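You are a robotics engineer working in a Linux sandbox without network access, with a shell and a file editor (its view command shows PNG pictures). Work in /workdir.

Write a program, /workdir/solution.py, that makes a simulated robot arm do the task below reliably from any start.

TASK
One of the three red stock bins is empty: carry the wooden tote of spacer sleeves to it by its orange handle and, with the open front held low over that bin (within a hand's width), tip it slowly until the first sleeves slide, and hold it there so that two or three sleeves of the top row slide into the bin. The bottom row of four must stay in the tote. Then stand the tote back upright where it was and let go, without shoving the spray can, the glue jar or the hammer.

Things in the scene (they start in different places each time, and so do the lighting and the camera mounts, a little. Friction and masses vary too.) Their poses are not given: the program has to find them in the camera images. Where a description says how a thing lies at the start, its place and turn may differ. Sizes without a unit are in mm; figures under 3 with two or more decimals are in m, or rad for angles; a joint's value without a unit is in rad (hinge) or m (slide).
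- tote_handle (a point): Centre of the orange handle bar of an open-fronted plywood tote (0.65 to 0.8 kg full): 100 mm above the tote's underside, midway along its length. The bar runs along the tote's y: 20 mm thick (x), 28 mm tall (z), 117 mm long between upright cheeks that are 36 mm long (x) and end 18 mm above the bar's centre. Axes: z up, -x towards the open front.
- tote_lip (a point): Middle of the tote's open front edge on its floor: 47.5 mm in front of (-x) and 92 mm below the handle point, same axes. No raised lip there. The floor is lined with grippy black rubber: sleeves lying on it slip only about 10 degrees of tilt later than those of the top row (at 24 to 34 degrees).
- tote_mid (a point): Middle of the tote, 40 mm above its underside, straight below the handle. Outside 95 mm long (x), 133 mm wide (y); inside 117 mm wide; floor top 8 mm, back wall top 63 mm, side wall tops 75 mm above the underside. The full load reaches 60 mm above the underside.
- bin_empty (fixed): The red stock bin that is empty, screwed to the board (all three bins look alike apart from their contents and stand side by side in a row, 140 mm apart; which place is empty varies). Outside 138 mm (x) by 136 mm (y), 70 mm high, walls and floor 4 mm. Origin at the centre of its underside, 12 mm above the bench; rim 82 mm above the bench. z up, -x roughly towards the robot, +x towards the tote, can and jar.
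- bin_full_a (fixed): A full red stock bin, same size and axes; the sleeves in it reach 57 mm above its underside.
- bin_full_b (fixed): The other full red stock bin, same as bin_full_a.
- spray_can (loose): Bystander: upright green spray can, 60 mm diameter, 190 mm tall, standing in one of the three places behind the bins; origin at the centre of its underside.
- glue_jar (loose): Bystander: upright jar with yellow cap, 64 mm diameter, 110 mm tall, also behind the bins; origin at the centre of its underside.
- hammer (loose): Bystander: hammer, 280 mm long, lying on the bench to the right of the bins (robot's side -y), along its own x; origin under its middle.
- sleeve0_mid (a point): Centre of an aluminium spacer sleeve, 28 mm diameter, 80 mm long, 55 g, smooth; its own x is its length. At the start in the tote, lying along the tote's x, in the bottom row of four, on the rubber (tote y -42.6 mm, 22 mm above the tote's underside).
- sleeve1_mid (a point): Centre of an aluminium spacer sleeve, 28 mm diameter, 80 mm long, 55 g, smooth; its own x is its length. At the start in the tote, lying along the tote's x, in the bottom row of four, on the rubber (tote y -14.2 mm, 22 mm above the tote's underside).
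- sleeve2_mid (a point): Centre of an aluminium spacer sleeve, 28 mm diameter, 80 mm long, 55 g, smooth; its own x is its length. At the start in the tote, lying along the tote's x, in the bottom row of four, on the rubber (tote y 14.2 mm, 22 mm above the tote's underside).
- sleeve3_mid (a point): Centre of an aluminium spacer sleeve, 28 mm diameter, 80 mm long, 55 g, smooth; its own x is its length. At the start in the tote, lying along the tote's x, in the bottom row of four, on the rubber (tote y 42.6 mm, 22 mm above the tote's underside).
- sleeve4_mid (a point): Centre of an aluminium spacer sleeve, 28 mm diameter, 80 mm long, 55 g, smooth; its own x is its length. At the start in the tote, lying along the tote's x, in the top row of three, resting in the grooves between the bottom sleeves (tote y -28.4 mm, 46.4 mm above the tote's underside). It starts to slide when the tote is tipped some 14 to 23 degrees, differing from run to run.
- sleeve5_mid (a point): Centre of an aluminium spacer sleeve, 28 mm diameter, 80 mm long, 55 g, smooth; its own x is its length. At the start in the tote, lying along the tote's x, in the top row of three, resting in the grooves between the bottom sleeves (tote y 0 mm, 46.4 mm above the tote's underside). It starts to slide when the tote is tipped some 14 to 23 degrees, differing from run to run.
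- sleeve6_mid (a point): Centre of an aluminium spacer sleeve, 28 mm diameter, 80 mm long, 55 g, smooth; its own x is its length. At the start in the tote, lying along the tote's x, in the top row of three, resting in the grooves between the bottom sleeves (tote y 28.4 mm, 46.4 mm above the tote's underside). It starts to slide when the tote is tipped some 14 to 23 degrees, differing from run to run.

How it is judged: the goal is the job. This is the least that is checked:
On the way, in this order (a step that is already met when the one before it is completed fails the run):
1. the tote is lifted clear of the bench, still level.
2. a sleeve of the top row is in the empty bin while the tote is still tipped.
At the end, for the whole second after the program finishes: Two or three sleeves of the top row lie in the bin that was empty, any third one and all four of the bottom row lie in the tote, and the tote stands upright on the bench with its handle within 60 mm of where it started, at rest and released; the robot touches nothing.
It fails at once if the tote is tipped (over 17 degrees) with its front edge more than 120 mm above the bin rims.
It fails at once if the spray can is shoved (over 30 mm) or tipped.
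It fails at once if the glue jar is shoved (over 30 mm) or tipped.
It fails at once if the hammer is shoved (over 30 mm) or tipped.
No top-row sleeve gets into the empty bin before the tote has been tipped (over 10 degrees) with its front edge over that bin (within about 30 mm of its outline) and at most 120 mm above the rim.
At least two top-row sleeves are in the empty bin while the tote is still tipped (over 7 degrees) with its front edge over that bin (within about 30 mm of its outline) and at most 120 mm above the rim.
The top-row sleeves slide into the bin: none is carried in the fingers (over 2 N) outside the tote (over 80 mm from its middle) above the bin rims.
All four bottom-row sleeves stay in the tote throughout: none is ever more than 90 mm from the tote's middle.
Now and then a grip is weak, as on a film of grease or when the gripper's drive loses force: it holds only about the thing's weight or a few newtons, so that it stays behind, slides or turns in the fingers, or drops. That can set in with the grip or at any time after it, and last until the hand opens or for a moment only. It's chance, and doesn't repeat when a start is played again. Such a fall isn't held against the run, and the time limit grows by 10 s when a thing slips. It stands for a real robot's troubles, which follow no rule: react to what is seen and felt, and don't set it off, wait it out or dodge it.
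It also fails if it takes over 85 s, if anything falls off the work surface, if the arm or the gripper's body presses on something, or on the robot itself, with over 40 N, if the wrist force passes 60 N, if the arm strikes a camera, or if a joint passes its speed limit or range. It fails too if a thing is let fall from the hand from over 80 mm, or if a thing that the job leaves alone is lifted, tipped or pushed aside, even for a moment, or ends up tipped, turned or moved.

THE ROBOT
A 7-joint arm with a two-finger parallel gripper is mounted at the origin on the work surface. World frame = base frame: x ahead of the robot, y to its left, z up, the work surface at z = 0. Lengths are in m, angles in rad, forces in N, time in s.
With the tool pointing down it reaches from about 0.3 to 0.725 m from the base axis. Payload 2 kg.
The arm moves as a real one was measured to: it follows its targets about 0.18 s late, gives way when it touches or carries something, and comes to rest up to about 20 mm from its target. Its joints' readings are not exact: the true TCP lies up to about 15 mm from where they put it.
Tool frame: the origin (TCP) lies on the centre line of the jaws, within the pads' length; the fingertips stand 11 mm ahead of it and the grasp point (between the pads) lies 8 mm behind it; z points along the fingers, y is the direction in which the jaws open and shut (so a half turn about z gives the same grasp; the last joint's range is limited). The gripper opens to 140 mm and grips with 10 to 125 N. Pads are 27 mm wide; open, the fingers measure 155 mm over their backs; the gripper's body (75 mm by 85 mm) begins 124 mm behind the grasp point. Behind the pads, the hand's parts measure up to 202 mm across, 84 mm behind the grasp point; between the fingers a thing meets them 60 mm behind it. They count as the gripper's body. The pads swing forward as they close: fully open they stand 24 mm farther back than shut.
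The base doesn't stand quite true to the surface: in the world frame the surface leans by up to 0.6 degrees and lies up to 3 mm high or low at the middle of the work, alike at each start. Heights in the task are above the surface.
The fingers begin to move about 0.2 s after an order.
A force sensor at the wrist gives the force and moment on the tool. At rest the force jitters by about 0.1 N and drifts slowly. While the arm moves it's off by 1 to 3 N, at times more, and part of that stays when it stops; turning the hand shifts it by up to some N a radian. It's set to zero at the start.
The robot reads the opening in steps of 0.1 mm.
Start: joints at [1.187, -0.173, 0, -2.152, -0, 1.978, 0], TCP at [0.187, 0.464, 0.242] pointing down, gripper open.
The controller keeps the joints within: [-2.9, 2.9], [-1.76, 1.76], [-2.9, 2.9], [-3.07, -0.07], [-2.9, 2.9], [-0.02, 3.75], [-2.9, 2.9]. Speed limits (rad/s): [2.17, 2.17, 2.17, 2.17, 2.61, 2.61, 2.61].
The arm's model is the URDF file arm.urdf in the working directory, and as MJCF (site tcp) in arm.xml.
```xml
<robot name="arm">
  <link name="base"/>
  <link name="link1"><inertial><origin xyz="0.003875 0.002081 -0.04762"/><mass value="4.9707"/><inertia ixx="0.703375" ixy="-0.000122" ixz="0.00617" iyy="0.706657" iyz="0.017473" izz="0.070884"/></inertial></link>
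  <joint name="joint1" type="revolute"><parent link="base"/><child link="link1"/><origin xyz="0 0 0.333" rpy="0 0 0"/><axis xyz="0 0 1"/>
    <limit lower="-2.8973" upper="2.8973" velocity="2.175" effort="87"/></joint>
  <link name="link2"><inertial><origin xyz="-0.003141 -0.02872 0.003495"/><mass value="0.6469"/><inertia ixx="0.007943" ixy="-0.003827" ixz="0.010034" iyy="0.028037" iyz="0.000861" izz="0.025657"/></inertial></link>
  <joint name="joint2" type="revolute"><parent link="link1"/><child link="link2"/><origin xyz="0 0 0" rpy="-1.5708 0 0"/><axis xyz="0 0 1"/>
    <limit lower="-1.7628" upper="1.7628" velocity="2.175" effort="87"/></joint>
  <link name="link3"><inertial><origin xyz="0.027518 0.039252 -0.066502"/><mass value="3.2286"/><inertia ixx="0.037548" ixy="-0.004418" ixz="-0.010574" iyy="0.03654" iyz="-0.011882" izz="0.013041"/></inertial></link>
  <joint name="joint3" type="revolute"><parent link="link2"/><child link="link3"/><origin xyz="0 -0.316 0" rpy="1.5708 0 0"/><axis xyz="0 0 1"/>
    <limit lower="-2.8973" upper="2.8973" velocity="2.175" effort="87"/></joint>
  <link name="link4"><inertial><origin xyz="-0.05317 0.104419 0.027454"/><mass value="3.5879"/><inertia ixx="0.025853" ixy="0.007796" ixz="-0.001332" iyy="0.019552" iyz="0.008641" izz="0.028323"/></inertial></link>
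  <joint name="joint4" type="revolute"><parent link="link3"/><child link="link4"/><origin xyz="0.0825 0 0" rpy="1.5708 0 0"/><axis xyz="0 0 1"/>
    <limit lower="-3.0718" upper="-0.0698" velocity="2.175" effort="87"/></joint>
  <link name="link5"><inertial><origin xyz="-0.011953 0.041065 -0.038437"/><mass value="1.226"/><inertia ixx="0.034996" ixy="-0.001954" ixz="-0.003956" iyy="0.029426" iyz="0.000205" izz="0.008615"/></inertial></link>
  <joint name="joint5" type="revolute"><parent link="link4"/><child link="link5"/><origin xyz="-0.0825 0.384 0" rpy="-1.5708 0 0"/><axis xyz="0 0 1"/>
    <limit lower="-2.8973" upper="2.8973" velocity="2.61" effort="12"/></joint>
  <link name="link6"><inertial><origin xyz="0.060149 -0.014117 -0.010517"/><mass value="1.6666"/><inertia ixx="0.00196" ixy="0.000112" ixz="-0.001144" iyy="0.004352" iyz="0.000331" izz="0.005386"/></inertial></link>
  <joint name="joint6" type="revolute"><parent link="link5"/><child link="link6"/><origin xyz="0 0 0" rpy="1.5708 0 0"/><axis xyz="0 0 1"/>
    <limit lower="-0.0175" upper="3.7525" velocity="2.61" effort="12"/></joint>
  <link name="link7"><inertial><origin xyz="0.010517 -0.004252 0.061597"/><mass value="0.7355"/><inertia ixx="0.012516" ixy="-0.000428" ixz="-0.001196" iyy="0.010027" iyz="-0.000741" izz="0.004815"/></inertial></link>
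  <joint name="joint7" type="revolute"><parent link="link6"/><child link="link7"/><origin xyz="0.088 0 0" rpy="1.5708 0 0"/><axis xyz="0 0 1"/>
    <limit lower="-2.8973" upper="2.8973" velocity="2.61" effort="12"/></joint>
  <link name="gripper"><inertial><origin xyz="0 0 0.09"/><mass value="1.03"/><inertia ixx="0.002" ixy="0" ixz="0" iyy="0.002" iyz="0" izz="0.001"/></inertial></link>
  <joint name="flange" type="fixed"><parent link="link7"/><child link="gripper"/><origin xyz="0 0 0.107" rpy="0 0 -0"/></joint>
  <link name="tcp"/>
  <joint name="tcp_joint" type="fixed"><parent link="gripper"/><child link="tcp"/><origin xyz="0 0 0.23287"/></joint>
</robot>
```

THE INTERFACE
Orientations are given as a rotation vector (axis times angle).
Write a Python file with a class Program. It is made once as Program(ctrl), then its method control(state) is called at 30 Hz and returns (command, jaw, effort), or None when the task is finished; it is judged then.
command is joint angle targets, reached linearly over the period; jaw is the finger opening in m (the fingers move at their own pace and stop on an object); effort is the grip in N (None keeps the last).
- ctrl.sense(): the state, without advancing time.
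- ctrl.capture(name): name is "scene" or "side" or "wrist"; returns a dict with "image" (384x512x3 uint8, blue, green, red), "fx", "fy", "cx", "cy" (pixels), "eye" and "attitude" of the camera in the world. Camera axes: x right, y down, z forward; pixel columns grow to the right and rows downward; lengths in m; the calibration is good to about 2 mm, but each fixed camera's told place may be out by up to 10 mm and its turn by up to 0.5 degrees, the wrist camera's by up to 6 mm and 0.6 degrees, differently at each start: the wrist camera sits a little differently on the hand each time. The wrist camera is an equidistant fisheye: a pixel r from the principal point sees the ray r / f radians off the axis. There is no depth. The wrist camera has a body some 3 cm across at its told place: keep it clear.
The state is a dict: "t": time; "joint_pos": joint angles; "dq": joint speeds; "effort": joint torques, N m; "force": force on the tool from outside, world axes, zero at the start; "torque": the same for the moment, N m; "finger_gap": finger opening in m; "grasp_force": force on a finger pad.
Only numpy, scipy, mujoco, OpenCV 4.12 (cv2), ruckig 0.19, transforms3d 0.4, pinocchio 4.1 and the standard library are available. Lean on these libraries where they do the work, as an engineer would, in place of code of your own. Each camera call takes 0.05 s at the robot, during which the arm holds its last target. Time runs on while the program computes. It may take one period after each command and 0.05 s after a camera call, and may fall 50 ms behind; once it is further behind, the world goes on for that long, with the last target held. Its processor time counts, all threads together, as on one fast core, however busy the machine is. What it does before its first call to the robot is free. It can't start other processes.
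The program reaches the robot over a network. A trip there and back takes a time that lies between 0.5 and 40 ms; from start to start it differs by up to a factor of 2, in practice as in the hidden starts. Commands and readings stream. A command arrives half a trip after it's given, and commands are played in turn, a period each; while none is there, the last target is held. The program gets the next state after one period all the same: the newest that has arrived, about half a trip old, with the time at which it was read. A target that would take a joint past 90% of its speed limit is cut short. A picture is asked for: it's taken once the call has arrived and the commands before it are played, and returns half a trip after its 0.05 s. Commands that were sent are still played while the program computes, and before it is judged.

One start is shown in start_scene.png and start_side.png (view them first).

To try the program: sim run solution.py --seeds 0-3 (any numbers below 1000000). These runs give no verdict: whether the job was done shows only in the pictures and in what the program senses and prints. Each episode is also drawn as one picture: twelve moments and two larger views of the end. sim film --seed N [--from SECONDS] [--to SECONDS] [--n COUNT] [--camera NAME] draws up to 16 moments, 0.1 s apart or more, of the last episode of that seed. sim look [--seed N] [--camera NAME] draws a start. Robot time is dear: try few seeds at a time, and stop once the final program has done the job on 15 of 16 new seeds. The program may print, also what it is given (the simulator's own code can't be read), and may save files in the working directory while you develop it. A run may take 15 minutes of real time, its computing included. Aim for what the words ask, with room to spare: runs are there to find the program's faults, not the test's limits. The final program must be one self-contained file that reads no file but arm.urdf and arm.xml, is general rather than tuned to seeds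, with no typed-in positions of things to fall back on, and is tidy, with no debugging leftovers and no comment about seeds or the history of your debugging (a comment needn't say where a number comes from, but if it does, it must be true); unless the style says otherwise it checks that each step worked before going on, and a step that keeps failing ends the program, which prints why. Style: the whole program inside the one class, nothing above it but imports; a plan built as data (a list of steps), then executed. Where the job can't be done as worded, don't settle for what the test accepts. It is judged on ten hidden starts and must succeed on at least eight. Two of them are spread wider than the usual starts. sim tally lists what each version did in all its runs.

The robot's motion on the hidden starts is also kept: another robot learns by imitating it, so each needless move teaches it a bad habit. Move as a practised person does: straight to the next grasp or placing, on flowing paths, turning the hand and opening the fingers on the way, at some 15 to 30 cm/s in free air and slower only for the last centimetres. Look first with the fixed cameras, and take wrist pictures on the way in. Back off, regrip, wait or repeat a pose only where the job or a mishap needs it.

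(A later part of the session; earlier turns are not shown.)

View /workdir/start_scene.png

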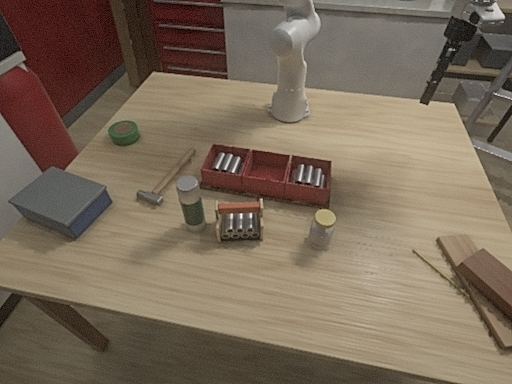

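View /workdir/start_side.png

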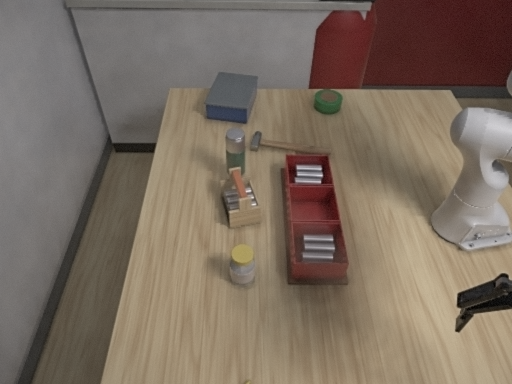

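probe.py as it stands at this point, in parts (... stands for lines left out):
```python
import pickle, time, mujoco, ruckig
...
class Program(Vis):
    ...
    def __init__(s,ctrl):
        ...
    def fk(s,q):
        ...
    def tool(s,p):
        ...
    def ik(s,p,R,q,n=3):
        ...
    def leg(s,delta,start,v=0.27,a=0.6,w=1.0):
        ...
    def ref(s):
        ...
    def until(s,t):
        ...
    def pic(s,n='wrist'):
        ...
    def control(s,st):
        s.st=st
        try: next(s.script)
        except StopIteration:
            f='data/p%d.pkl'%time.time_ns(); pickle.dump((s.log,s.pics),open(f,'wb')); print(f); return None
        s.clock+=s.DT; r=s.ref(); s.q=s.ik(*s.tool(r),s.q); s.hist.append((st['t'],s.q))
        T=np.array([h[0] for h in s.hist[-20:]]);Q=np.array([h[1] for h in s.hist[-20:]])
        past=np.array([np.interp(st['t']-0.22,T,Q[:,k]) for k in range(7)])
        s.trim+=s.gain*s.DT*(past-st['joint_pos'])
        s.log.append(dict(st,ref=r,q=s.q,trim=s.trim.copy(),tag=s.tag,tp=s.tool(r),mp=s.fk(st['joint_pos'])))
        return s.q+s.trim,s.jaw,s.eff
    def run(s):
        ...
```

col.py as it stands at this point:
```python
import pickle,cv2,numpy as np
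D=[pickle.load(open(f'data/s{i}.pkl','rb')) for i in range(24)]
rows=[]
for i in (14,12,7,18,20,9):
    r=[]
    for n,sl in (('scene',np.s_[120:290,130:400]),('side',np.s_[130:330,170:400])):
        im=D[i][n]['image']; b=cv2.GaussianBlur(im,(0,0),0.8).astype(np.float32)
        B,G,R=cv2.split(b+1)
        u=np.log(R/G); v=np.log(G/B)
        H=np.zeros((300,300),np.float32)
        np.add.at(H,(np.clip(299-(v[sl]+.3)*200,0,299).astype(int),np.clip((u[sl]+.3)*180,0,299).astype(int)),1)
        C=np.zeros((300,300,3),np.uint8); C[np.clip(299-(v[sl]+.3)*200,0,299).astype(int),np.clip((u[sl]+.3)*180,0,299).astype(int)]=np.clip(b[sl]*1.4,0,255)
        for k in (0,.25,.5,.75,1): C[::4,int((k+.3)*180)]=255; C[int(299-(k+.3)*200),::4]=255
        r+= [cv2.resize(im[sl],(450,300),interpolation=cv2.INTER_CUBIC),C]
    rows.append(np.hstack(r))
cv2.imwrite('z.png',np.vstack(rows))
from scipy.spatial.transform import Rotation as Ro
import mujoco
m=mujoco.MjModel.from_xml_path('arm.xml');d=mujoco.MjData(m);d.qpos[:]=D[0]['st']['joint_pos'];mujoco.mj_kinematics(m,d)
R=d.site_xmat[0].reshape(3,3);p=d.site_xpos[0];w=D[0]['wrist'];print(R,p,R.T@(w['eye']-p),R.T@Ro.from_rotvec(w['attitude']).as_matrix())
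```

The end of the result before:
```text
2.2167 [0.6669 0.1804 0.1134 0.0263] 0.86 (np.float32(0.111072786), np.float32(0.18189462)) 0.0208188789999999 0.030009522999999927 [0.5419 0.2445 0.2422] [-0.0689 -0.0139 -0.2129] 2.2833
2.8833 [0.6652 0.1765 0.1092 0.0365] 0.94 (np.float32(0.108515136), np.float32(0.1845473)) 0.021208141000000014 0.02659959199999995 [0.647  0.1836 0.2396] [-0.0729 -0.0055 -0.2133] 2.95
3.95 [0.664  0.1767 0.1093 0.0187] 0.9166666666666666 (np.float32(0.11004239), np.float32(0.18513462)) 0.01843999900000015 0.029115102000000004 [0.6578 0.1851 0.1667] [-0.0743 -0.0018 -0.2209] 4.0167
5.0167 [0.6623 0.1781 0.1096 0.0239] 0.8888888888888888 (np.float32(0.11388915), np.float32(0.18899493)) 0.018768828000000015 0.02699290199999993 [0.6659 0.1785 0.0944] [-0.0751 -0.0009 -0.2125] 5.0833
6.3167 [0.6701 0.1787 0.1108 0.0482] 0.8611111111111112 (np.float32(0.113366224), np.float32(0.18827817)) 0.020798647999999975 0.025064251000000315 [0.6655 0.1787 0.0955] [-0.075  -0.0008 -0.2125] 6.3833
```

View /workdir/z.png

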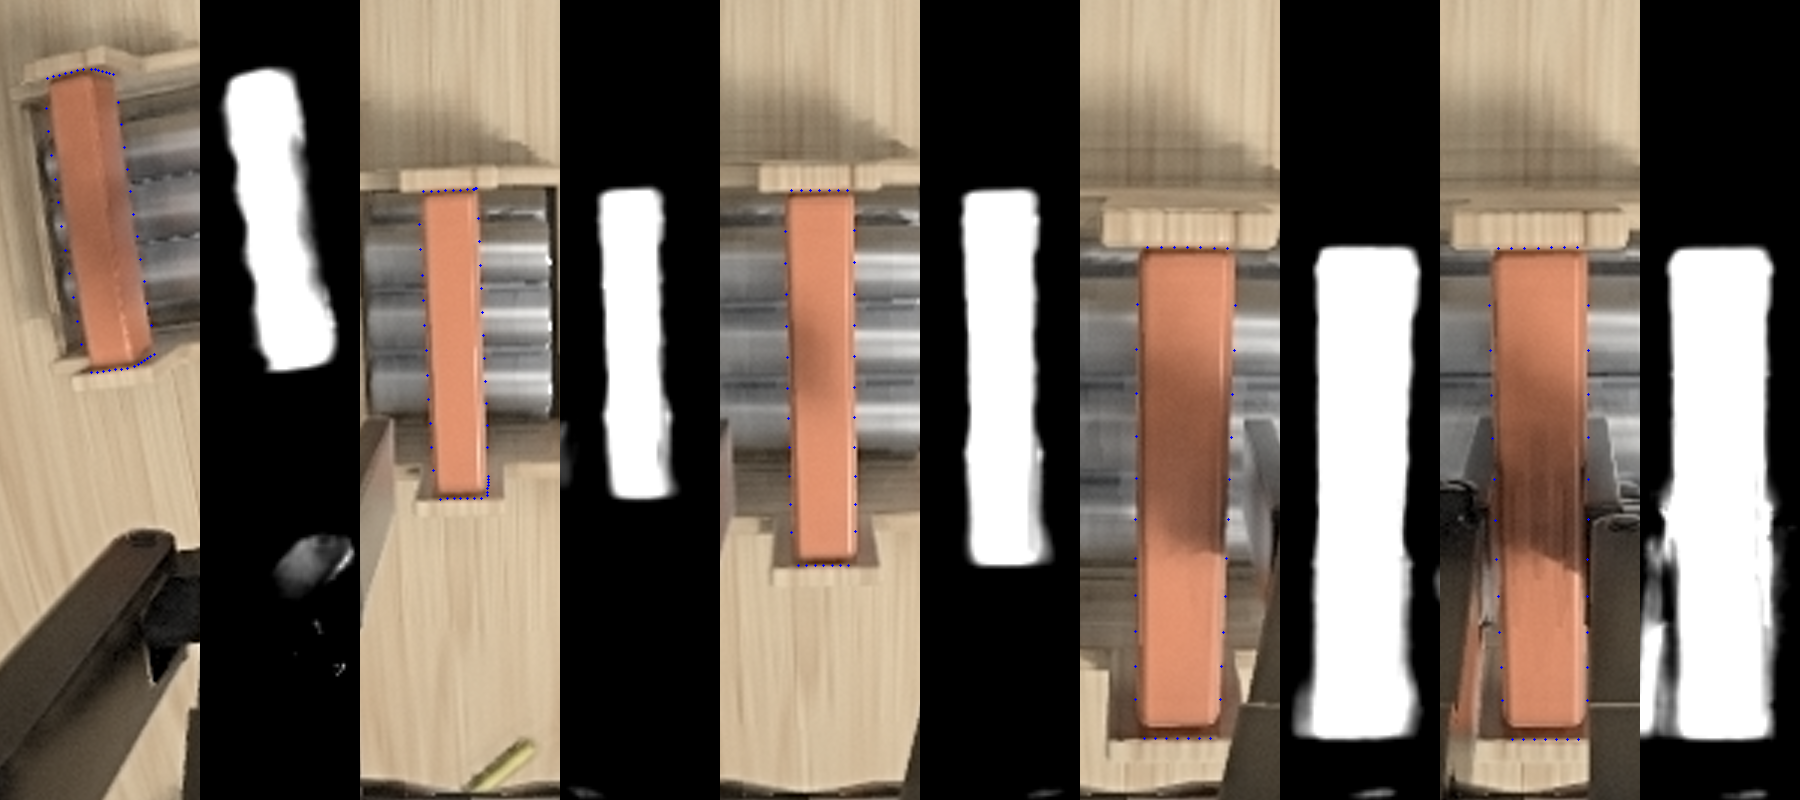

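```bash
cd /workdir; cat > solution.py <<'E'
import itertools
from collections import deque, namedtuple

import cv2
import mujoco
import numpy as np
import ruckig
from scipy.optimize import least_squares
from scipy.spatial.transform import Rotation


class Program:
    """Pours the top row of sleeves from the tote into the empty bin and puts the tote back.

    A pose is (x, y, z, yaw, tilt): the place and heading of the level tote's handle, and how
    far the tote is then tipped about its lip. The hand's reference is such a pose, moved by
    overlapping jerk-limited legs. Steps are generators that yield once per control period.
    """

    class Trouble(Exception):
        """A step did not work."""

    Step = namedtuple("Step", "name action retry_from")
    Leg = namedtuple("Leg", "start end profile direction")

    PERIOD = 1 / 30
    MAX_FAILURES = 4

    # The things, in m; the tote's parts are measured from its handle.
    BAR = np.array([0.020, 0.117, 0.028])
    HANDLE_Z = 0.100
    LIP = np.array([-0.0475, 0.0, -0.092])
    TOP_ROW = [(y, -0.0536) for y in (-0.0284, 0.0, 0.0284)]
    SLEEVE_WEIGHT = 0.54
    ROW = np.array([0.138, 0.416, 0.070])
    BIN_PITCH = 0.140
    RIM_Z = 0.082
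    # Boxes (centre, half size) round the tote, its handle, the fingers and the hand.
    HULL = np.array([[(0, 0, -0.0625), (0.0475, 0.0665, 0.0375)], [(0, 0, -0.004), (0.018, 0.0665, 0.022)],
                     [(0, 0, 0.09), (0.08, 0.02, 0.05)], [(0, 0, 0.22), (0.06, 0.06, 0.1)]])

    # The hand.
    GRIP_DEPTH = 0.013
    OPENING = 0.052
    EFFORT = 100.0
    OPEN_FINGERTIPS = np.array([(-0.0135, -0.07, -0.013), (-0.0135, 0.07, -0.013)])

    # The arm: its lag in s, the dead band of its joints in rad, and their give in rad per N m.
    LAG = 0.25
    DEAD_BAND = np.array([0.009, 0.009, 0.009, 0.008, 0.015, 0.018, 0.014])
    GIVE = np.array([0.004, 0.004, 0.004, 0.004, 0.01, 0.01, 0.01])

    # The motion.
    HOVER_Z = 0.253
    LIP_BEHIND_CENTRE = 0.028
    LIP_ABOVE_RIM = 0.026
    SAFE_TILT = np.radians(11.0)
    MAX_TILT = np.radians(27.0)
    TILT_PAST_FIRST = np.radians(5.0)
    TIP_RATE = np.radians(3.0)

    # The plan view of the bench in which things are searched for.
    CELL = 0.004
    GRID = np.stack(np.meshgrid(np.arange(0.2, 0.92, CELL), np.arange(-0.56, 0.56, CELL), indexing="ij"), -1)

    def __init__(self, ctrl):
        self.ctrl = ctrl
        self.model = mujoco.MjModel.from_xml_path("arm.xml")
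        self.data = mujoco.MjData(self.model)
        self.plan = [
            self.Step("survey", self.survey, "survey"),
            self.Step("reach", self.reach, "recover"),
            self.Step("grip", self.grip, "recover"),
            self.Step("carry", self.carry, "recover"),
            self.Step("pour", self.pour, "recover"),
            self.Step("bring back", self.bring_back, "recover"),
            self.Step("let go", self.let_go, "recover"),
        ]
        self.script = self.execute()
        self.state = None
        self.clock = 0.0
        self.base = self.goal = None
        self.legs = []
        self.side = 1
        self.joints = None
        self.sent = deque(maxlen=20)
        self.trim = np.zeros(7)
        self.trimming = True
        self.load = self.load_target = 0.0
        self.jaw = 0.14
        self.pull = deque(maxlen=90)
        self.holding = False
        self.poured = False

    def control(self, state):
        self.state = state
        self.pull.append(-state["force"][2])
        if self.joints is None:
            self.joints = np.array(state["joint_pos"])
        try:
            next(self.script)
        except StopIteration:
            return None
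        return self.servo(), self.jaw, self.EFFORT

    def execute(self):
        for step in self.plan:
            self.step = step.name
            try:
                yield from step.action()
            except self.Trouble as trouble:
                print(f"{step.name} failed at {self.state['t']:.1f} s: {trouble}")
                yield from self.wait(self.halt() + 1.5)
                self.capture("wrist"); self.capture("scene"); self.capture("side")
                return

    # ------------------------------------------------------------------ steps

    def survey(self):
        """Finds the bins, the tote and the bystanders with the fixed cameras."""
        self.calibrate_wrist()
        views = [self.capture(name) for name in ("scene", "side")]
        self.row = self.find_row(views)
        self.empty = self.find_empty_bin(views)
        behind = (self.GRID - self.row[:2]) @ self.turn(self.row[3])[:2, 0] > 0.05
        self.can = self.find_upright("spray can", views, [("green", 0.08), ("grey", 0.18)], behind)
        apart = np.linalg.norm(self.GRID - self.can[:2], axis=-1) > 0.06
        self.jar = self.find_upright("glue jar", views, [("yellow", 0.105), ("grey", 0.05)], behind & apart)
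        self.tote = self.find_tote(views)
        self.views = views
        self.home = None
        yield

    def reach(self):
        """Brings the open fingers round the handle, correcting from wrist pictures on the way in."""
        self.face_handle()
        self.jaw = self.OPENING
        above = np.array([*self.tote[:2], max(self.HOVER_Z, self.tote[2] + 0.07), self.tote[3], 0.0])
        arrival = self.move(above - self.goal, speed=0.29, turn_rate=1.2)
        yield from self.wait(arrival - 0.65)
        yield from self.sight_handle(search=0.05)
        arrival = max(arrival, self.move(np.r_[self.tote[:2], self.goal[2], self.tote[3], 0] - self.goal, speed=0.15))
        yield from self.wait(arrival - 0.4)
        arrival = self.move([0, 0, self.tote[2] - self.goal[2], 0, 0], speed=0.16, accel=0.35)
        yield from self.wait(self.clock + 0.4)
        yield from self.sight_handle(search=0.0)
        arrival = max(arrival, self.move(np.r_[self.tote, 0] - self.goal, speed=0.1))
        yield from self.wait(arrival + 0.05)

    def grip(self):
        """Closes on the handle, choosing the way to the bin meanwhile."""
        self.jaw = 0.0
        deadline = self.clock + 1.5
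        if self.home is None:
            self.home = np.r_[self.tote, 0]
        self.face_front()
        self.route = yield from self.find_route(self.pour_poses())
        self.trimming = False
        while self.state["grasp_force"] < 0.5 * self.EFFORT and self.clock < deadline:
            yield
        if abs(self.state["finger_gap"] - self.BAR[0]) > 0.007:
            raise self.Trouble(f"the fingers closed to {self.state['finger_gap'] * 1e3:.0f} mm, not on the bar")
        self.seat = self.first_seat = yield from self.sight_seat(np.zeros(4), (10, 3))
        self.holding = True

    def carry(self):
        arrival = self.follow(self.route)
        self.load_target = 7.0
        yield from self.wait(self.clock + 0.6)
        self.trimming = True
        yield from self.wait(arrival - 0.3)

    def pour(self):
        """Tips slowly while nothing slides, and holds still while something does."""
        yield from self.wait(self.move([0, 0, 0, 0, self.SAFE_TILT - self.goal[4]], turn_rate=0.2) - 0.2)
        edges = rest = self.sleeve_edges(self.capture_in_hand())
        limit, tipping, full, last_slide = self.MAX_TILT, False, None, -np.inf
        while True:
            yield from self.wait(self.clock + 0.1)
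            view = self.capture_in_hand()
            before, edges = edges, self.sleeve_edges(view)
            if np.abs(edges - before).max() > 0.002:
                last_slide = self.clock
                full = full or np.median(list(self.pull)[-30:])
            if self.clock - last_slide < 0.45:
                if tipping:
                    self.halt()
                    tipping = False
                continue
            fallen = (full - np.median(list(self.pull)[-12:])) / self.SLEEVE_WEIGHT if full else 0.0
            if fallen > 1.5:
                print("fallen", fallen, np.degrees(self.goal[4]), edges - rest)
                break
            if not tipping:
                end = self.move([0, 0, 0, 0, limit - self.goal[4]], turn_rate=self.TIP_RATE)
                tipping = True
            if self.clock > end + 1.0:
                raise self.Trouble("no sleeves")
        self.halt()
        self.poured = True
        self.load_target = 5.5

    def bring_back(self):
        """Levels the tote, carries it home and lowers it until the bench takes its weight."""
        level = self.move([0, 0, 0.012, 0, -self.goal[4]], turn_rate=0.45)
        route = yield from self.find_route([self.home + (0, 0, 0.012, 0, 0)])
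        yield from self.wait(level - 0.5)
        arrival = self.follow(route)
        yield from self.wait(arrival - 0.25)
        end = self.move([0, 0, -0.035, 0, 0], speed=0.03)
        yield from self.wait(arrival)
        self.trimming = False
        while np.mean(list(self.pull)[-3:]) > 3.0:
            if self.clock > end + 0.5:
                raise self.Trouble("no bench")
            yield
        self.holding = False
        self.load_target = 0.0
        yield from self.wait(self.halt())

    def let_go(self):
        self.jaw = self.OPENING
        while self.state["finger_gap"] < self.OPENING - 0.01:
            yield
        self.trimming = True
        yield from self.wait(self.move([0, 0, 0.08, 0, 0], speed=0.2) + self.LAG)
        self.capture("wrist")

    # ------------------------------------------------------------------ routes

    def pour_poses(self):
        """The level poses, square to the empty bin, from which the tote can be tipped into it."""
        centre = self.row[:3] + self.turn(self.row[3]) @ (0, self.empty * self.BIN_PITCH, 0)
        centre[2] += self.ROW[2] / 2 + self.LIP_ABOVE_RIM
        poses = []
        for quarter in range(-6, 7):
            yaw = self.row[3] + (np.round((self.goal[3] - self.row[3]) / (np.pi / 2)) + quarter) * np.pi / 2
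            pose = np.r_[centre + self.turn(yaw) @ ((self.LIP_BEHIND_CENTRE, 0, 0) - self.LIP), yaw, 0]
            if abs(yaw - self.goal[3]) < 3.3 and abs(self.wrist_angle(pose, self.side)) < 2.55:
                poses.append(pose)
        gaps = [self.clearances(p + np.outer(np.linspace(0, self.MAX_TILT, 4), np.eye(5)[4]))[:2].min() for p in poses]
        return [p for p, gap in zip(poses, gaps) if gap >= min(0.03, max(gaps))]

    def find_route(self, goals):
        """The quickest way up, across and down to one of the goals that keeps clear of everything."""
        start = self.goal.copy()
        lowest = self.row[2] + self.ROW[2] / 2 + self.HANDLE_Z + 0.022
        bends = [None] + list(itertools.product((0.15, 0.5, 0.85), (-0.05, 0.05, -0.11, 0.11)))
        options = list(itertools.product(goals, (0.0, 0.03, 0.115), bends, (0.55, 0.3), (0, 1, -1)))

        def effort(option):
            goal, climb, bend, overlap, turn_phase = option
            return (np.linalg.norm((goal - start)[:2]) + 0.15 * abs(goal[3] - start[3]) + 3 * climb
                    + (0.05 + abs(bend[1]) if bend else 0) - 0.1 * overlap + 0.04 * abs(turn_phase))

        best, least = None, np.inf
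        for n, (goal, climb, bend, overlap, turn_phase) in enumerate(sorted(options, key=effort)):
            route = self.shape_route(start, goal, lowest + climb, bend, overlap, turn_phase)
            times = np.linspace(0, max(leg.end for leg in route), 40)
            gaps = self.clearances(np.array([start + self.travel(route, t) for t in times]))
            wanted = np.minimum([0.03, 0.025, 0.014], np.minimum(gaps[:, 0], gaps[:, -1]) - 0.003)
            shortfall = (wanted - gaps.min(1)).max()
            if shortfall < least:
                best, least = route, shortfall
                self.chosen = (n, np.degrees(goal[3] - start[3]), climb, bend, overlap, turn_phase, gaps.min(1))
            if shortfall <= 0:
                break
            if n % 8 == 7:
                yield
        print("route", self.chosen)
        return best

    def shape_route(self, start, goal, cruise, bend, overlap, turn_phase):
        cruise = max(cruise, start[2], goal[2])
        across = (goal - start) * (1, 1, 0, 0, 0)
        parts = [across]
        if bend:
            sideways = np.array([-across[1], across[0], 0, 0, 0]) / (np.linalg.norm(across) + 1e-9)
            parts = [bend[0] * across + bend[1] * sideways, (1 - bend[0]) * across - bend[1] * sideways]
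        route = [self.leg([0, 0, cruise - start[2], 0, 0], 0.0, speed=0.22)]
        begin = t = max(route[0].end - overlap, 0.0)
        for part in parts:
            route.append(self.leg(part, t))
            t = max(t, route[-1].end - 0.55)
        end = max(leg.end for leg in route)
        if turn_phase:
            begin = begin + max(turn_phase, 0) * (end - begin) / 2
        turn = goal[3] - start[3]
        span = (end - begin) * (0.5 if turn_phase < 0 else 1.0)
        route.append(self.leg([0, 0, 0, turn, 0], begin, turn_rate=np.clip(1.6 * abs(turn) / (span + 0.01), 0.2, 1.1)))
        end = max(leg.end for leg in route)
        down = self.leg([0, 0, goal[2] - cruise, 0, 0], 0.0, speed=0.2, accel=0.45)
        return route + [self.delayed(down, end - min(overlap, down.end))]

    def clearances(self, poses):
        """The gaps between the carried tote or the hand and the can, the jar and the bins, at each pose."""
        rim = [(x, y, self.ROW[2] / 2) for x in np.linspace(-0.5, 0.5, 3) * self.ROW[0]
               for y in np.linspace(-0.5, 0.5, 13) * self.ROW[1]]
        obstacles = [(self.can + np.outer(np.linspace(0.02, 0.175, 7), (0, 0, 1)), 0.031),
                     (self.jar + np.outer(np.linspace(0.02, 0.09, 4), (0, 0, 1)), 0.033),
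                     (self.place(self.row, np.array(rim)), 0.0)]
        origins, axes = self.tote_frame(poses)
        gaps = []
        for points, radius in obstacles:
            local = (points[None] - origins[:, None]) @ axes
            outside = np.abs(local[:, :, None] - self.HULL[:, 0]) - self.HULL[:, 1]
            depth = np.linalg.norm(np.maximum(outside, 0), axis=-1) + np.minimum(outside.max(-1), 0)
            gaps.append(depth.min((1, 2)) - radius)
        return np.array(gaps)

    # ------------------------------------------------------------------ motion

    def leg(self, delta, start, speed=0.27, accel=0.6, turn_rate=1.0):
        delta = np.asarray(delta, float)
        length = max(np.linalg.norm(delta[:3]), np.abs(delta[3:]).max() * speed / turn_rate, 1e-6)
        wish = ruckig.InputParameter(1)
        wish.target_position = [length]
        wish.max_velocity, wish.max_acceleration, wish.max_jerk = [speed], [accel], [5 * accel]
        return self.solve_leg(wish, start, delta / length)

    def solve_leg(self, wish, start, direction):
        profile = ruckig.Trajectory(1)
        ruckig.Ruckig(1).calculate(wish, profile)
        return self.Leg(start, start + profile.duration, profile, direction)

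    @staticmethod
    def delayed(leg, delay):
        return leg._replace(start=leg.start + delay, end=leg.end + delay)

    @staticmethod
    def travel(legs, t):
        return sum((leg.direction * leg.profile.at_time(min(t, leg.end) - leg.start)[0][0]
                    for leg in legs if t > leg.start), np.zeros(5))

    def follow(self, legs):
        """Adds legs to the motion under way, and returns the time at which they end."""
        legs = [self.delayed(leg, self.clock) for leg in legs]
        self.legs += legs
        self.goal = self.goal + self.travel(legs, np.inf)
        return max(leg.end for leg in legs)

    def move(self, delta, **limits):
        return self.follow([self.leg(delta, 0.0, **limits)])

    def reference(self, ahead=0.0):
        return self.base + self.travel(self.legs, self.clock + ahead)

    def halt(self):
        """Brakes the motion under way, and returns the time at which it is at rest."""
        velocity = (self.reference() - self.reference(-0.01)) / 0.01
        pace = max(np.linalg.norm(velocity * (1, 1, 1, 0.2, 0.3)), 1e-6)
        self.base = self.goal = self.reference()
        self.legs = []
        wish = ruckig.InputParameter(1)
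        wish.control_interface = ruckig.ControlInterface.Velocity
        wish.current_velocity, wish.max_acceleration, wish.max_jerk = [pace], [0.9], [8.0]
        return self.follow([self.solve_leg(wish, 0.0, velocity / pace)])

    def wait(self, until):
        while self.clock < until:
            if self.holding:
                self.feel_grip()
            yield

    def feel_grip(self):
        if self.state["finger_gap"] < 0.012:
            raise self.Trouble("the tote slipped out of the fingers")

    def servo(self):
        """Joint targets for the reference, allowing for joint friction, the load and the error that remains."""
        self.clock += self.PERIOD
        if self.base is None:
            return self.joints
        previous = self.joints
        position, axes = self.tool_frame(self.reference())
        self.joints, jacobian = self.solve_joints(position, axes, previous)
        self.sent.append((self.state["t"], self.joints))
        if self.trimming:
            times, targets = map(np.array, zip(*self.sent))
            due = np.array([np.interp(self.state["t"] - self.LAG, times, column) for column in targets.T])
            self.trim = np.clip(self.trim + 1.2 * self.PERIOD * (due - self.state["joint_pos"]), -0.07, 0.07)
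        self.load += np.clip(self.load_target - self.load, -0.6, 0.6)
        self.heading = getattr(self, "heading", np.zeros(7))
        push = np.tanh((self.joints - previous) / self.PERIOD / 0.02)
        self.heading += 0.3 * np.abs(push) * (np.sign(push) - self.heading)
        return self.joints + self.trim + self.DEAD_BAND * self.heading + self.GIVE * jacobian[2] * self.load

    # ------------------------------------------------------------------ kinematics

    @staticmethod
    def turn(yaw):
        c, s = np.cos(yaw), np.sin(yaw)
        return np.array([[c, -s, 0.0], [s, c, 0.0], [0.0, 0.0, 1.0]])

    def place(self, pose, points):
        return points @ self.turn(pose[3]).T + pose[:3]

    def tote_frame(self, pose):
        """The handle's place and the tote's axes, for one pose or an array of them."""
        level = Rotation.from_euler("z", pose[..., 3:4]).as_matrix()
        axes = level @ Rotation.from_euler("y", -pose[..., 4:5]).as_matrix()
        return pose[..., :3] + (level - axes) @ self.LIP, axes

    def tool_in_tote(self):
        return np.array([0, 0, -self.GRIP_DEPTH]), np.array([[0, self.side, 0], [self.side, 0, 0], [0, 0, -1.0]])

    def tool_frame(self, pose):
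        origin, axes = self.tote_frame(pose)
        offset, hold = self.tool_in_tote()
        return origin + axes @ offset, axes @ hold

    def forward(self, joints):
        self.data.qpos[:] = joints
        mujoco.mj_kinematics(self.model, self.data)
        return self.data.site("tcp").xpos.copy(), self.data.site("tcp").xmat.reshape(3, 3).copy()

    def solve_joints(self, position, axes, joints):
        """Damped least squares, with the spare freedom used to keep the elbow up."""
        jacobian = np.zeros((6, 7))
        for _ in range(3):
            at, at_axes = self.forward(joints)
            mujoco.mj_comPos(self.model, self.data)
            mujoco.mj_jacSite(self.model, self.data, jacobian[:3], jacobian[3:], self.model.site("tcp").id)
            error = np.r_[position - at, Rotation.from_matrix(axes @ at_axes.T).as_rotvec()]
            bias = -0.03 * joints * np.eye(7)[2]
            gram = jacobian @ jacobian.T + 1e-4 * np.eye(6)
            joints = joints + bias + jacobian.T @ np.linalg.solve(gram, error - jacobian @ bias)
        return joints, jacobian

    @staticmethod
    def wrist_angle(pose, side):
        """About where the last joint stands at a pose."""
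        return np.arctan2(pose[1], pose[0]) - pose[3] - side * np.pi / 2

    def face_handle(self):
        """Starts the reference where the hand is, and picks the grasp that turns the wrist least."""
        if self.base is None:
            position, axes = self.forward(self.joints)
            yaw = np.arctan2(axes[1, 0], axes[0, 0]) - self.side * np.pi / 2
            self.base = self.goal = np.r_[position + (0, 0, self.GRIP_DEPTH), yaw, 0]
        self.tote[3] += np.pi * np.round(self.wrist_angle(self.tote, self.side) / np.pi)

    def face_front(self):
        """Makes the poses' -x the tote's open front; the hand stays as it is."""
        scores = [self.openness(view) for view in self.views]
        print("front", np.round(scores, 2))
        if sum(scores) < 0:
            half_turn = np.array([0, 0, 0, self.side * np.pi, 0])
            self.base, self.goal, self.home = self.base + half_turn, self.goal + half_turn, self.home + half_turn
            self.tote = self.tote + half_turn[:4]
            self.side = -self.side

    # ------------------------------------------------------------------ pictures

    @staticmethod
    def ramp(x, low, high):
        return np.clip((x - low) / (high - low), 0.0, 1.0)

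    def capture(self, name):
        """A picture with its camera's geometry and, per colour, how well each pixel fits it."""
        view = dict(self.ctrl.capture(name))
        view["axes"] = Rotation.from_rotvec(view["attitude"]).as_matrix()
        view["fisheye"] = name == "wrist"
        if view["fisheye"]:
            view["eye"] = view["eye"] + view["axes"] @ self.wrist_error
        b, g, r = cv2.split(cv2.GaussianBlur(view["image"].astype(np.float32), (0, 0), 0.8) + 4.0)
        u, v = cv2.log(r / g), cv2.log(g / b)
        # The bench's colour sets the white balance and the brightness.
        us, vs, gs = u[::6, ::6], v[::6, ::6], g[::6, ::6]
        bench = (us > 0.02) & (us < 0.3) & (vs > 0.12) & (vs < 0.4)
        u, v = u - np.median(us[bench]) + 0.14, v - np.median(vs[bench]) + 0.23
        view["light"] = g / np.median(gs[bench])
        view["warm"] = self.ramp(u, 0.1, 0.7)
        view["red"] = self.ramp(u - v, 0.05, 0.25) * self.ramp(v - 0.35 * u, 0.10, 0.02)
        view["orange"] = self.ramp(u - 0.4 * v, 0.10, 0.24) * self.ramp(v - 0.35 * u, 0.03, 0.10)
        view["grey"] = self.ramp(cv2.magnitude(u, v), 0.22, 0.12)
        if not view["fisheye"]:
            view["yellow"] = self.ramp(v - u, 0.15, 0.27) * self.ramp(u, 0.03, 0.08)
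            view["green"] = self.ramp(u, 0.11, 0.04) * self.ramp(v - u, 0.05, 0.14) * self.ramp(v, 0.0, 0.08)
        return view

    def capture_in_hand(self):
        """A wrist picture, with the camera placed in the frame of a tote that is held as planned."""
        offset, hold = self.tool_in_tote()
        return dict(self.capture("wrist"), eye=offset + hold @ self.mount[0], axes=hold @ self.mount[1])

    @staticmethod
    def project(view, points):
        local = (points - view["eye"]) @ view["axes"]
        if view["fisheye"]:
            off_axis = np.hypot(local[..., 0], local[..., 1]) + 1e-9
            scale = np.arctan2(off_axis, local[..., 2]) / off_axis
        else:
            scale = 1.0 / local[..., 2]
        return local[..., :2] * scale[..., None] * (view["fx"], view["fy"]) + (view["cx"], view["cy"])

    @staticmethod
    def sample(image, pixels):
        grid = pixels.astype(np.float32).reshape(-1, pixels.shape[-2], 2)
        return cv2.remap(image, grid, None, cv2.INTER_LINEAR).reshape(pixels.shape[:-1])

    def look_up(self, view, colour, points):
        return self.sample(view[colour], self.project(view, points))

    def from_above(self, view, colour, z, cells):
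        return self.look_up(view, colour, np.dstack([cells, np.full(cells.shape[:2], z)]))

    def match(self, plan, size, yaw, margin):
        """A plan view's mean inside a rectangle less its mean in a band round it, at every place."""
        n = int((np.hypot(*size) / 2 + 1.5 * margin) / self.CELL) + 1
        cells = np.stack(np.mgrid[-n:n + 1, -n:n + 1], -1) * self.CELL
        beyond = (np.abs(cells @ self.turn(yaw)[:2, :2]) - np.divide(size, 2)).max(-1)
        inside = self.ramp(beyond, self.CELL / 2, -self.CELL / 2)
        band = self.ramp(beyond - margin, self.CELL / 2, -self.CELL / 2) - inside
        kernel = inside / inside.sum() - band / band.sum()
        return cv2.filter2D(plan, -1, kernel.astype(np.float32), borderType=cv2.BORDER_CONSTANT)

    @staticmethod
    def best_place(scores, yaws, z, cells):
        k, i, j = np.unravel_index(np.argmax(scores), np.shape(scores))
        return np.array([*cells[i, j], z, yaws[k]]), scores[k][i, j]

    def outline(self, view, size, pose, ends):
        """Points on an upright box's outline as a camera sees it, each with directions along and into the box."""
        eye = (view["eye"] - pose[:3]) @ self.turn(pose[3])
        faces = [(2, 1), (0, 1), (0, -1)] + ([(1, 1), (1, -1)] if ends else [])
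        seen = [(axis, sign) for axis, sign in faces if sign * eye[axis] > size[axis] / 2]
        unit, found = np.eye(3), []
        for (a, s), b, t in itertools.product(seen, range(3), (-1, 1)):
            if b != a and (b, t) not in seen and (ends or a == 2 or b == 2):
                c = 3 - a - b
                for f in np.linspace(-0.35, 0.35, 6 + int(size[c] / 0.02)):
                    found.append(((s * unit[a] / 2 + t * unit[b] / 2 + f * unit[c]) * size, unit[c], -t * unit[b]))
        return np.swapaxes(found, 0, 1)

    def fit_box(self, view, colour, size, pose, reaches, free=(0, 1, 3), ends=False):
        """Fits an upright box's outline to a colour's edge, sought within each of the reaches (pixels) in turn.

        Returns the box's (x, y, z, yaw) and the share of its outline that agrees with the picture.
        """
        pose, free = np.array(pose, float), list(free)
        for reach in reaches:
            points, along, inward = self.outline(view, size, pose, ends)
            pixels, ahead, within = (self.project(view, self.place(pose, points + 1e-3 * d)) for d in (0, along, inward))
            normal = (ahead - pixels)[:, ::-1] * (1, -1) / np.linalg.norm(ahead - pixels, axis=1, keepdims=True)
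            normal *= -np.sign(((within - pixels) * normal).sum(1, keepdims=True))
            steps = np.arange(-reach - 2, reach + 2.1, 0.5)
            profile = self.sample(view[colour], pixels[:, None] + steps[:, None] * normal[:, None])
            drop = cv2.filter2D(profile, -1, -np.sign(np.arange(-4, 5, dtype=np.float32))[None] / 4)[:, 4:-4]
            edge = pixels + steps[4:-4][drop.argmax(1), None] * normal
            good = (drop.max(1) > 0.08) & np.all((edge > 5) & (edge < np.array(view["light"].shape[::-1]) - 6), 1)
            if good.sum() < 10:
                return pose, 0.0

            def misfit(values):
                pose[free] = values
                return ((self.project(view, self.place(pose, points)) - edge) * normal).sum(1)[good]

            fit = least_squares(misfit, pose[free], loss="soft_l1" if reach > 4 else "cauchy", f_scale=0.8,
                                x_scale="jac", max_nfev=10)
            pose[free] = fit.x
        return pose, np.sum(np.abs(fit.fun) < 1.5) / len(points)

    # ------------------------------------------------------------------ finding things

    def calibrate_wrist(self):
        """Corrects the wrist camera's place on the hand from where it sees the open fingertips."""
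        self.wrist_error = np.zeros(3)
        view = self.capture("wrist")
        position, axes = self.forward(self.state["joint_pos"])
        tips = position + self.OPEN_FINGERTIPS @ axes.T
        window = np.stack(np.meshgrid(*[np.arange(-20, 20, 0.25)] * 2), -1)
        seen = []
        for expected in self.project(view, tips):
            light = self.sample(view["light"], expected + window)
            dark = window[light < (np.percentile(light, 75) + np.percentile(light, 8)) / 2]
            corner = dark @ (0.6 * np.sign(view["cx"] - expected[0]), -1)
            seen.append(expected + dark[corner.argmax()])

        def misfit(error):
            return (self.project(dict(view, eye=view["eye"] + view["axes"] @ error), tips) - seen).ravel()

        error = least_squares(misfit, np.zeros(3)).x
        print("wrist error", np.round(error * 1e3, 1))
        if np.linalg.norm(error) < 0.012:
            self.wrist_error = error
        self.mount = axes.T @ (view["eye"] + view["axes"] @ self.wrist_error - position), axes.T @ view["axes"]

    @staticmethod
    def blend(fits):
        return np.average([pose for pose, _ in fits], axis=0, weights=[share ** 2 + 1e-6 for _, share in fits])

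    def find_row(self, views):
        """Finds the row of bins, and shifts the views so that they agree on it."""
        plan = np.mean([self.from_above(view, "red", 0.055, self.GRID) for view in views], axis=0)
        yaws = np.radians(np.arange(-48, 49, 6))
        scores = [self.match(plan, self.ROW[:2] + 0.03, yaw, 0.04) for yaw in yaws]
        guess, _ = self.best_place(scores, yaws, self.RIM_Z - self.ROW[2] / 2, self.GRID)
        fits = [self.fit_box(view, "red", self.ROW, guess, (12, 7, 3), ends=True) for view in views]
        if max(share for _, share in fits) < 0.4:
            raise self.Trouble("the row of bins is not to be seen")
        row = self.blend(fits)
        for view, (pose, share) in zip(views, fits):
            if share > 0.3:
                view["eye"] = view["eye"] + (row - pose)[:3]
        return row

    def find_empty_bin(self, views):
        """The place in the row (-1, 0 or 1) whose inside is all red."""
        patch = np.array([(x, y, 0.02) for x in np.linspace(-0.035, 0.035, 9) for y in np.linspace(-0.035, 0.035, 9)])
        red = [np.mean([self.look_up(view, "red", self.place(self.row, patch + (0, k * self.BIN_PITCH, 0)))
                        for view in views]) for k in (-1, 0, 1)]
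        if np.diff(sorted(red))[-1] < 0.15:
            raise self.Trouble("no bin is clearly the empty one")
        return int(np.argmax(red)) - 1

    def find_upright(self, name, views, bands, allowed):
        """The foot of an upright round thing that has the given colours at the given heights."""
        score = allowed.astype(float)
        for colour, z in bands:
            plan = np.mean([self.from_above(view, colour, z, self.GRID) for view in views], axis=0)
            score *= cv2.GaussianBlur(plan, (0, 0), 0.016 / self.CELL)
        pose, best = self.best_place([score], [0.0], 0.0, self.GRID)
        if best < 0.04:
            raise self.Trouble(f"the {name} is not to be seen")
        return pose[:3]

    def search_handle(self, views, z, yaws, cells):
        """The best place at one height for an orange bar above grey sleeves, and its score."""
        scores = 0.0
        for view in views:
            orange = self.from_above(view, "orange", z + 0.008, cells)
            bars = np.array([self.match(orange, (0.026, self.BAR[1]), yaw, 0.016) for yaw in yaws])
            nearby = np.array([cv2.dilate(bar, np.ones((5, 5))) for bar in bars])
            sleeves = cv2.blur(self.from_above(view, "grey", z - 0.045, cells), (21, 21))
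            scores = scores + 0.3 * bars + 0.7 * nearby + 0.5 * self.ramp(sleeves, 0.0, 0.3)
        return self.best_place(scores / len(views), yaws, z, cells)

    def find_tote(self, views):
        guess, score = self.search_handle(views, self.HANDLE_Z, np.radians(np.arange(0, 180, 10)), self.GRID)
        if score < 0.5:
            raise self.Trouble("the tote is not to be seen")
        return self.blend([self.fit_box(view, "orange", self.BAR, guess, (7, 4, 2)) for view in views] + [(guess, 0.2)])

    def sight_handle(self, search):
        """Places the handle from a wrist picture, and with it the rest of the scene as the arm reckons it."""
        view = self.capture("wrist")
        yield
        pose = self.tote
        if search:
            span = np.arange(-search - 0.07, search + 0.07, self.CELL)
            cells = np.stack(np.meshgrid(span, span, indexing="ij"), -1) + pose[:2]
            pose, _ = self.search_handle([view], pose[2], pose[3] + np.radians([-14, -7, 0, 7, 14]), cells)
            yield
        pose, _ = self.fit_box(view, "warm", self.BAR, pose, (12,), free=range(4))
        yield
        pose, share = self.fit_box(view, "warm", self.BAR, pose, (6, 3), free=range(4))
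        print("handle", np.round(pose, 4), np.round((pose - self.tote) * 1e3), round(share, 2))
        if share < 0.5 or abs(pose[2] - self.tote[2]) > 0.035:
            raise self.Trouble("the wrist camera does not make out the handle")
        if self.home is None:
            shift = (pose - self.tote)[:3]
            self.row[:3] += shift
            self.can, self.jar = self.can + shift, self.jar + shift
            for earlier in self.views:
                earlier["eye"] = earlier["eye"] + shift
            self.views.append(view)
        self.tote = pose
        yield

    def sight_seat(self, guess, reaches):
        """How the handle sits in the fingers: its (x, y, z, yaw) from where it is meant to."""
        view = self.capture_in_hand()
        yield
        seat, share = self.fit_box(view, "warm", self.BAR, guess, reaches, free=range(4))
        print("seat", np.round(seat * 1e3, 1), round(share, 2))
        return seat

    def openness(self, view):
        """A view's vote on whether the tote's open front is at its -x (positive) or its +x (negative)."""
        eye = (view["eye"] - self.tote[:3]) @ self.turn(self.tote[3])
        end = np.sign(eye[0])
        face = np.array([(end * -self.LIP[0], y, z - self.HANDLE_Z)
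                         for y in np.linspace(-0.04, 0.04, 17) for z in np.linspace(0.01, 0.046, 10)])
        points = self.place(self.tote, face)
        clear = self.look_up(view, "red", points) < 0.2
        for foot, height in ((self.can, 0.19), (self.jar, 0.11)):
            axis = foot + np.outer(np.linspace(0.02, height - 0.01, 8), (0, 0, 1))
            rays = (view["eye"] - points) / np.linalg.norm(view["eye"] - points, axis=1, keepdims=True)
            to_axis = axis[:, None] - points
            miss = np.linalg.norm(np.cross(to_axis, rays), axis=-1)
            clear &= ~np.any((miss < 0.042) & ((to_axis * rays).sum(-1) > 0), axis=0)
        if clear.mean() < 0.2:
            return 0.0
        light = self.look_up(view, "light", points)[clear]
        contrast = np.log(np.percentile(light, 80) / np.percentile(light, 10))
        facing = max(abs(eye[0]) + self.LIP[0], 0) / np.linalg.norm(eye)
        return -end * facing * clear.mean() * np.clip((contrast - 0.35) / 0.25, -1, 1)

    def sleeve_edges(self, view):
        """How far ahead of the handle each top-row lane is filled, against the red of the bin."""
        ahead = np.arange(0.034, 0.1, 0.0005)
        edges = []
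        for y, z in self.TOP_ROW:
            lane = np.array([[(-x, y + dy, z) for x in ahead] for dy in (-0.004, 0.0, 0.004)])
            red = self.look_up(view, "red", self.place(self.seat, lane)).mean(0) > 0.6
            edges.append(ahead[red.argmax()] if red.any() else ahead[-1])
        return np.array(edges)
E
cat > wrap.py <<'E'

import pickle, time
_P = Program
class Program(_P):
    def __init__(s, ctrl):
        s.L=[]; s.P=[]; s.step=''
        class C:
            def sense(c): return ctrl.sense()
            def capture(c,n):
                v=ctrl.capture(n); s.P.append((s.step+' '+n,s.state['t'],s.reference() if s.base is not None else np.zeros(5),dict(v),dict(side=s.side,seat=getattr(s,'seat',None),mount=getattr(s,'mount',None),tote=np.copy(getattr(s,'tote',0)),row=np.copy(getattr(s,'row',0)),empty=getattr(s,'empty',0),err=getattr(s,'wrist_error',0)))); return v
        super().__init__(C())
    def control(s, st):
        r=_P.control(s,st)
        if r is None:
            for n in ('scene','side','wrist'): s.ctrl.capture(n)
            f='data/p%d.pkl'%time.time_ns(); pickle.dump((s.L,s.P),open(f,'wb')); print(f); return None
        if s.base is not None:
            ref=s.reference(); s.L.append(dict(st,ref=ref,q=s.joints,cmd=r[0],trim=s.trim.copy(),tag=s.step,tp=s.tool_frame(ref),mp=s.forward(st['joint_pos'])))
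        return r
E
cat > go.sh <<'E'
cat solution.py wrap.py > dev.py; sim run dev.py --seeds $1 > log 2>&1
python - <<'X'
import re,os
t=open('log').read()
for b in re.split(r'(?m)^(?=seed \d+:)',t):
    m=re.match(r'seed (\d+):',b);f=re.search(r'data/p\S+',b)
    if m and f: os.rename(f[0],f'data/r{m[1]}.pkl')
print(re.sub(r'.*data/p.*\n|.*printed:\n|\(forces smoothed.*?\)','',t))
X
E
cat > off.py <<'E'
import pickle,numpy as np,time,sys
from solution import Program
np.set_printoptions(precision=3,suppress=True,linewidth=200)
for i in range(24):
    d=pickle.load(open(f'data/s{i}.pkl','rb'))
    class C:
        def capture(s,n): return d[n]
    P=Program(C());P.state=d['st'];P.joints=d['st']['joint_pos'];print('---',i)
    list(P.survey());P.face_handle();P.goal=P.base=P.home=np.r_[P.tote,0];P.face_front()
    print('yaw',np.degrees(P.tote[3]).round())
    t=time.process_time()
    def run(g):
        try:
            while 1: next(g)
        except StopIteration as e: return e.value
    r=run(P.find_route(P.pour_poses()));T=P.follow(r);t1=time.process_time()-t
    P.goal=P.goal+(0,0,.012,0,0);r=run(P.find_route([P.home+(0,0,.012,0,0)]));print(round(T,1),round(t1,2))
E
python off.py
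```

```text
--- 0
wrist error [-0.4 -2.6  4.1]
front [0.55 0.1 ]
yaw -15.0
route (0, np.float64(8.1078519304872), 0.0, None, 0.55, 0, array([0.038, 0.047, 0.018]))
route (0, np.float64(-8.1078519304872), 0.0, None, 0.55, 0, array([0.038, 0.051, 0.03 ]))
2.1 0.02
--- 1
wrist error [ 5.  -1.7  2.8]
front [-0.39 -0.34]
yaw 37.0
route (0, np.float64(-30.22813106333729), 0.0, None, 0.55, 0, array([0.041, 0.134, 0.018]))
route (0, np.float64(30.228131063337283), 0.0, None, 0.55, 0, array([0.041, 0.134, 0.03 ]))
2.0 0.01
--- 2
wrist error [-0.4 -3.3  0.2]
front [-0.6  -0.16]
yaw 39.0
route (43, np.float64(-44.538010815304766), 0.0, (0.5, 0.11), 0.55, 0, array([0.056, 0.045, 0.018]))
route (38, np.float64(44.538010815304766), 0.0, (0.5, -0.11), 0.55, 0, array([0.048, 0.048, 0.03 ]))
3.2 0.15
--- 3
wrist error [1.1 0.6 5.5]
front [0.22 0.54]
yaw -108.0
route (7, np.float64(19.658217132185236), 0.0, (0.15, -0.05), 0.55, 0, array([0.043, 0.039, 0.018]))
route (12, np.float64(-19.65821713218522), 0.0, (0.85, 0.05), 0.55, 0, array([0.043, 0.04 , 0.03 ]))
2.6 0.03
--- 4
wrist error [ 1.   3.  -1.3]
front [ 0.01 -0.44]
yaw 91.0
route (6, np.float64(-6.742509102852801), 0.03, None, 0.55, 0, array([0.21 , 0.027, 0.018]))
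route (6, np.float64(6.742509102852801), 0.03, None, 0.55, 0, array([0.21 , 0.033, 0.03 ]))
2.3 0.03
--- 5
wrist error [-0.5  5.6  1.7]
front [-0.08 -0.58]
yaw 79.0
route (0, np.float64(7.858788600496317), 0.0, None, 0.55, 0, array([0.089, 0.097, 0.018]))
route (0, np.float64(-7.858788600496317), 0.0, None, 0.55, 0, array([0.089, 0.102, 0.03 ]))
1.9 0.01
--- 6
wrist error [-0.9 -0.7  6.9]
front [0.35 0.  ]
yaw 1.0
route (36, np.float64(-2.88763367355499), 0.0, (0.15, -0.11), 0.55, 0, array([0.039, 0.075, 0.018]))
route (41, np.float64(2.88763367355499), 0.0, (0.85, 0.11), 0.55, 0, array([0.04 , 0.077, 0.03 ]))
3.1 0.14
--- 7
wrist error [ 2.3 -0.   4.2]
front [-0.48 -0.12]
yaw 159.0
route (0, np.float64(17.193482482963056), 0.0, None, 0.55, 0, array([0.078, 0.07 , 0.018]))
route (0, np.float64(-17.193482482963056), 0.0, None, 0.55, 0, array([0.078, 0.07 , 0.03 ]))
2.2 0.01
--- 8
wrist error [ 2.4 -1.   3.5]
front [0.06 0.45]
yaw -92.0
route (0, np.float64(4.882650215459715), 0.0, None, 0.55, 0, array([0.185, 0.026, 0.018]))
route (0, np.float64(-4.882650215459715), 0.0, None, 0.55, 0, array([0.185, 0.026, 0.03 ]))
2.0 0.01
--- 9
wrist error [-1.8  0.8  4.2]
front [ 0.04 -0.  ]
yaw -79.0
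route (0, np.float64(-7.04309173323597), 0.0, None, 0.55, 0, array([0.164, 0.32 , 0.018]))
route (0, np.float64(7.04309173323597), 0.0, None, 0.55, 0, array([0.164, 0.32 , 0.03 ]))
1.8 0.01
--- 10
wrist error [ 5.  -1.6 -0.9]
front [0.55 0.  ]
yaw -1.0
route (0, np.float64(-4.626834170741696), 0.0, None, 0.55, 0, array([0.087, 0.246, 0.018]))
route (0, np.float64(4.626834170741696), 0.0, None, 0.55, 0, array([0.087, 0.246, 0.03 ]))
1.6 0.01
--- 11
wrist error [-1.3 -3.1  0.2]
front [-0.39 -0.27]
yaw 30.0
route (0, np.float64(-36.65021635619577), 0.0, None, 0.55, 0, array([0.052, 0.148, 0.018]))
route (0, np.float64(36.65021635619576), 0.0, None, 0.55, 0, array([0.051, 0.15 , 0.03 ]))
1.9 0.01
--- 12
wrist error [1.6 1.4 6.9]
front [-0.34 -0.37]
yaw 146.0
route (0, np.float64(29.36932580770019), 0.0, None, 0.55, 0, array([0.149, 0.163, 0.018]))
route (0, np.float64(-29.36932580770019), 0.0, None, 0.55, 0, array([0.149, 0.164, 0.03 ]))
2.2 0.01
--- 13
wrist error [-2.6  0.6  5.5]
front [-0.62  0.  ]
yaw 174.0
route (0, np.float64(2.3229475235505026), 0.0, None, 0.55, 0, array([0.091, 0.165, 0.018]))
route (0, np.float64(-2.3229475235505026), 0.0, None, 0.55, 0, array([0.093, 0.167, 0.03 ]))
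2.5 0.02
--- 14
wrist error [-0.4 -1.6  3.5]
front [ 0.02 -0.43]
yaw 97.0
route (0, np.float64(-1.695387147487791), 0.0, None, 0.55, 0, array([0.181, 0.04 , 0.018]))
route (0, np.float64(1.695387147487791), 0.0, None, 0.55, 0, array([0.181, 0.04 , 0.03 ]))
2.3 0.01
--- 15
wrist error [6.6 0.1 6.6]
front [-0.   -0.27]
yaw 103.0
route (6, np.float64(-19.5420579103795), 0.03, None, 0.55, 0, array([0.132, 0.03 , 0.018]))
route (6, np.float64(19.5420579103795), 0.03, None, 0.55, 0, array([0.133, 0.031, 0.03 ]))
2.5 0.04
--- 16
wrist error [ 1.6 -3.1  4.9]
front [-0.56 -0.27]
yaw 26.0
route (0, np.float64(-28.367797089063053), 0.0, None, 0.55, 0, array([0.062, 0.071, 0.018]))
route (0, np.float64(28.367797089063053), 0.0, None, 0.55, 0, array([0.062, 0.071, 0.03 ]))
1.8 0.01
--- 17
wrist error [1.6 3.3 6.8]
front [-0.13 -0.48]
yaw 101.0
route (0, np.float64(-12.158759780125916), 0.0, None, 0.55, 0, array([0.163, 0.027, 0.018]))
route (0, np.float64(12.158759780125916), 0.0, None, 0.55, 0, array([0.163, 0.027, 0.03 ]))
2.0 0.01
--- 18
wrist error [ 0.2 -3.4  5.8]
front [-0.49 -0.22]
yaw 24.0
route (0, np.float64(-30.739501382436952), 0.0, None, 0.55, 0, array([0.083, 0.031, 0.018]))
route (0, np.float64(30.739501382436952), 0.0, None, 0.55, 0, array([0.083, 0.032, 0.03 ]))
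2.1 0.01
--- 19
wrist error [ 3.9 -0.2  2.6]
front [-0.64 -0.05]
yaw 163.0
route (0, np.float64(11.337948266597488), 0.0, None, 0.55, 0, array([0.236, 0.107, 0.018]))
route (0, np.float64(-11.337948266597488), 0.0, None, 0.55, 0, array([0.237, 0.11 , 0.03 ]))
2.5 0.02
--- 20
wrist error [0.8 0.1 5.3]
front [0.12 0.39]
yaw -124.0
route (1, np.float64(-56.451575925084605), 0.0, None, 0.55, 0, array([0.032, 0.196, 0.018]))
route (0, np.float64(56.451575925084605), 0.0, None, 0.55, 0, array([0.031, 0.194, 0.03 ]))
3.0 0.02
--- 21
wrist error [0.2 2.3 4.4]
front [0.36 0.39]
yaw -40.0
route (0, np.float64(34.36869502828925), 0.0, None, 0.55, 0, array([0.12 , 0.126, 0.018]))
route (0, np.float64(-34.368695028289245), 0.0, None, 0.55, 0, array([0.118, 0.126, 0.03 ]))
1.9 0.01
--- 22
wrist error [-0.  -0.5  0. ]
front [ 0.43 -0.02]
yaw -27.0
route (0, np.float64(28.50582312859788), 0.0, None, 0.55, 0, array([0.064, 0.113, 0.018]))
route (0, np.float64(-28.50582312859787), 0.0, None, 0.55, 0, array([0.065, 0.113, 0.03 ]))
2.0 0.01
--- 23
wrist error [-0.  -2.1  6.8]
front [0.5 0. ]
yaw 2.0
route (36, np.float64(-7.44446464018055), 0.0, (0.15, -0.11), 0.55, 0, array([0.095, 0.032, 0.018]))
route (39, np.float64(7.44446464018055), 0.0, (0.5, 0.11), 0.55, 0, array([0.102, 0.027, 0.03 ]))
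2.6 0.15
```

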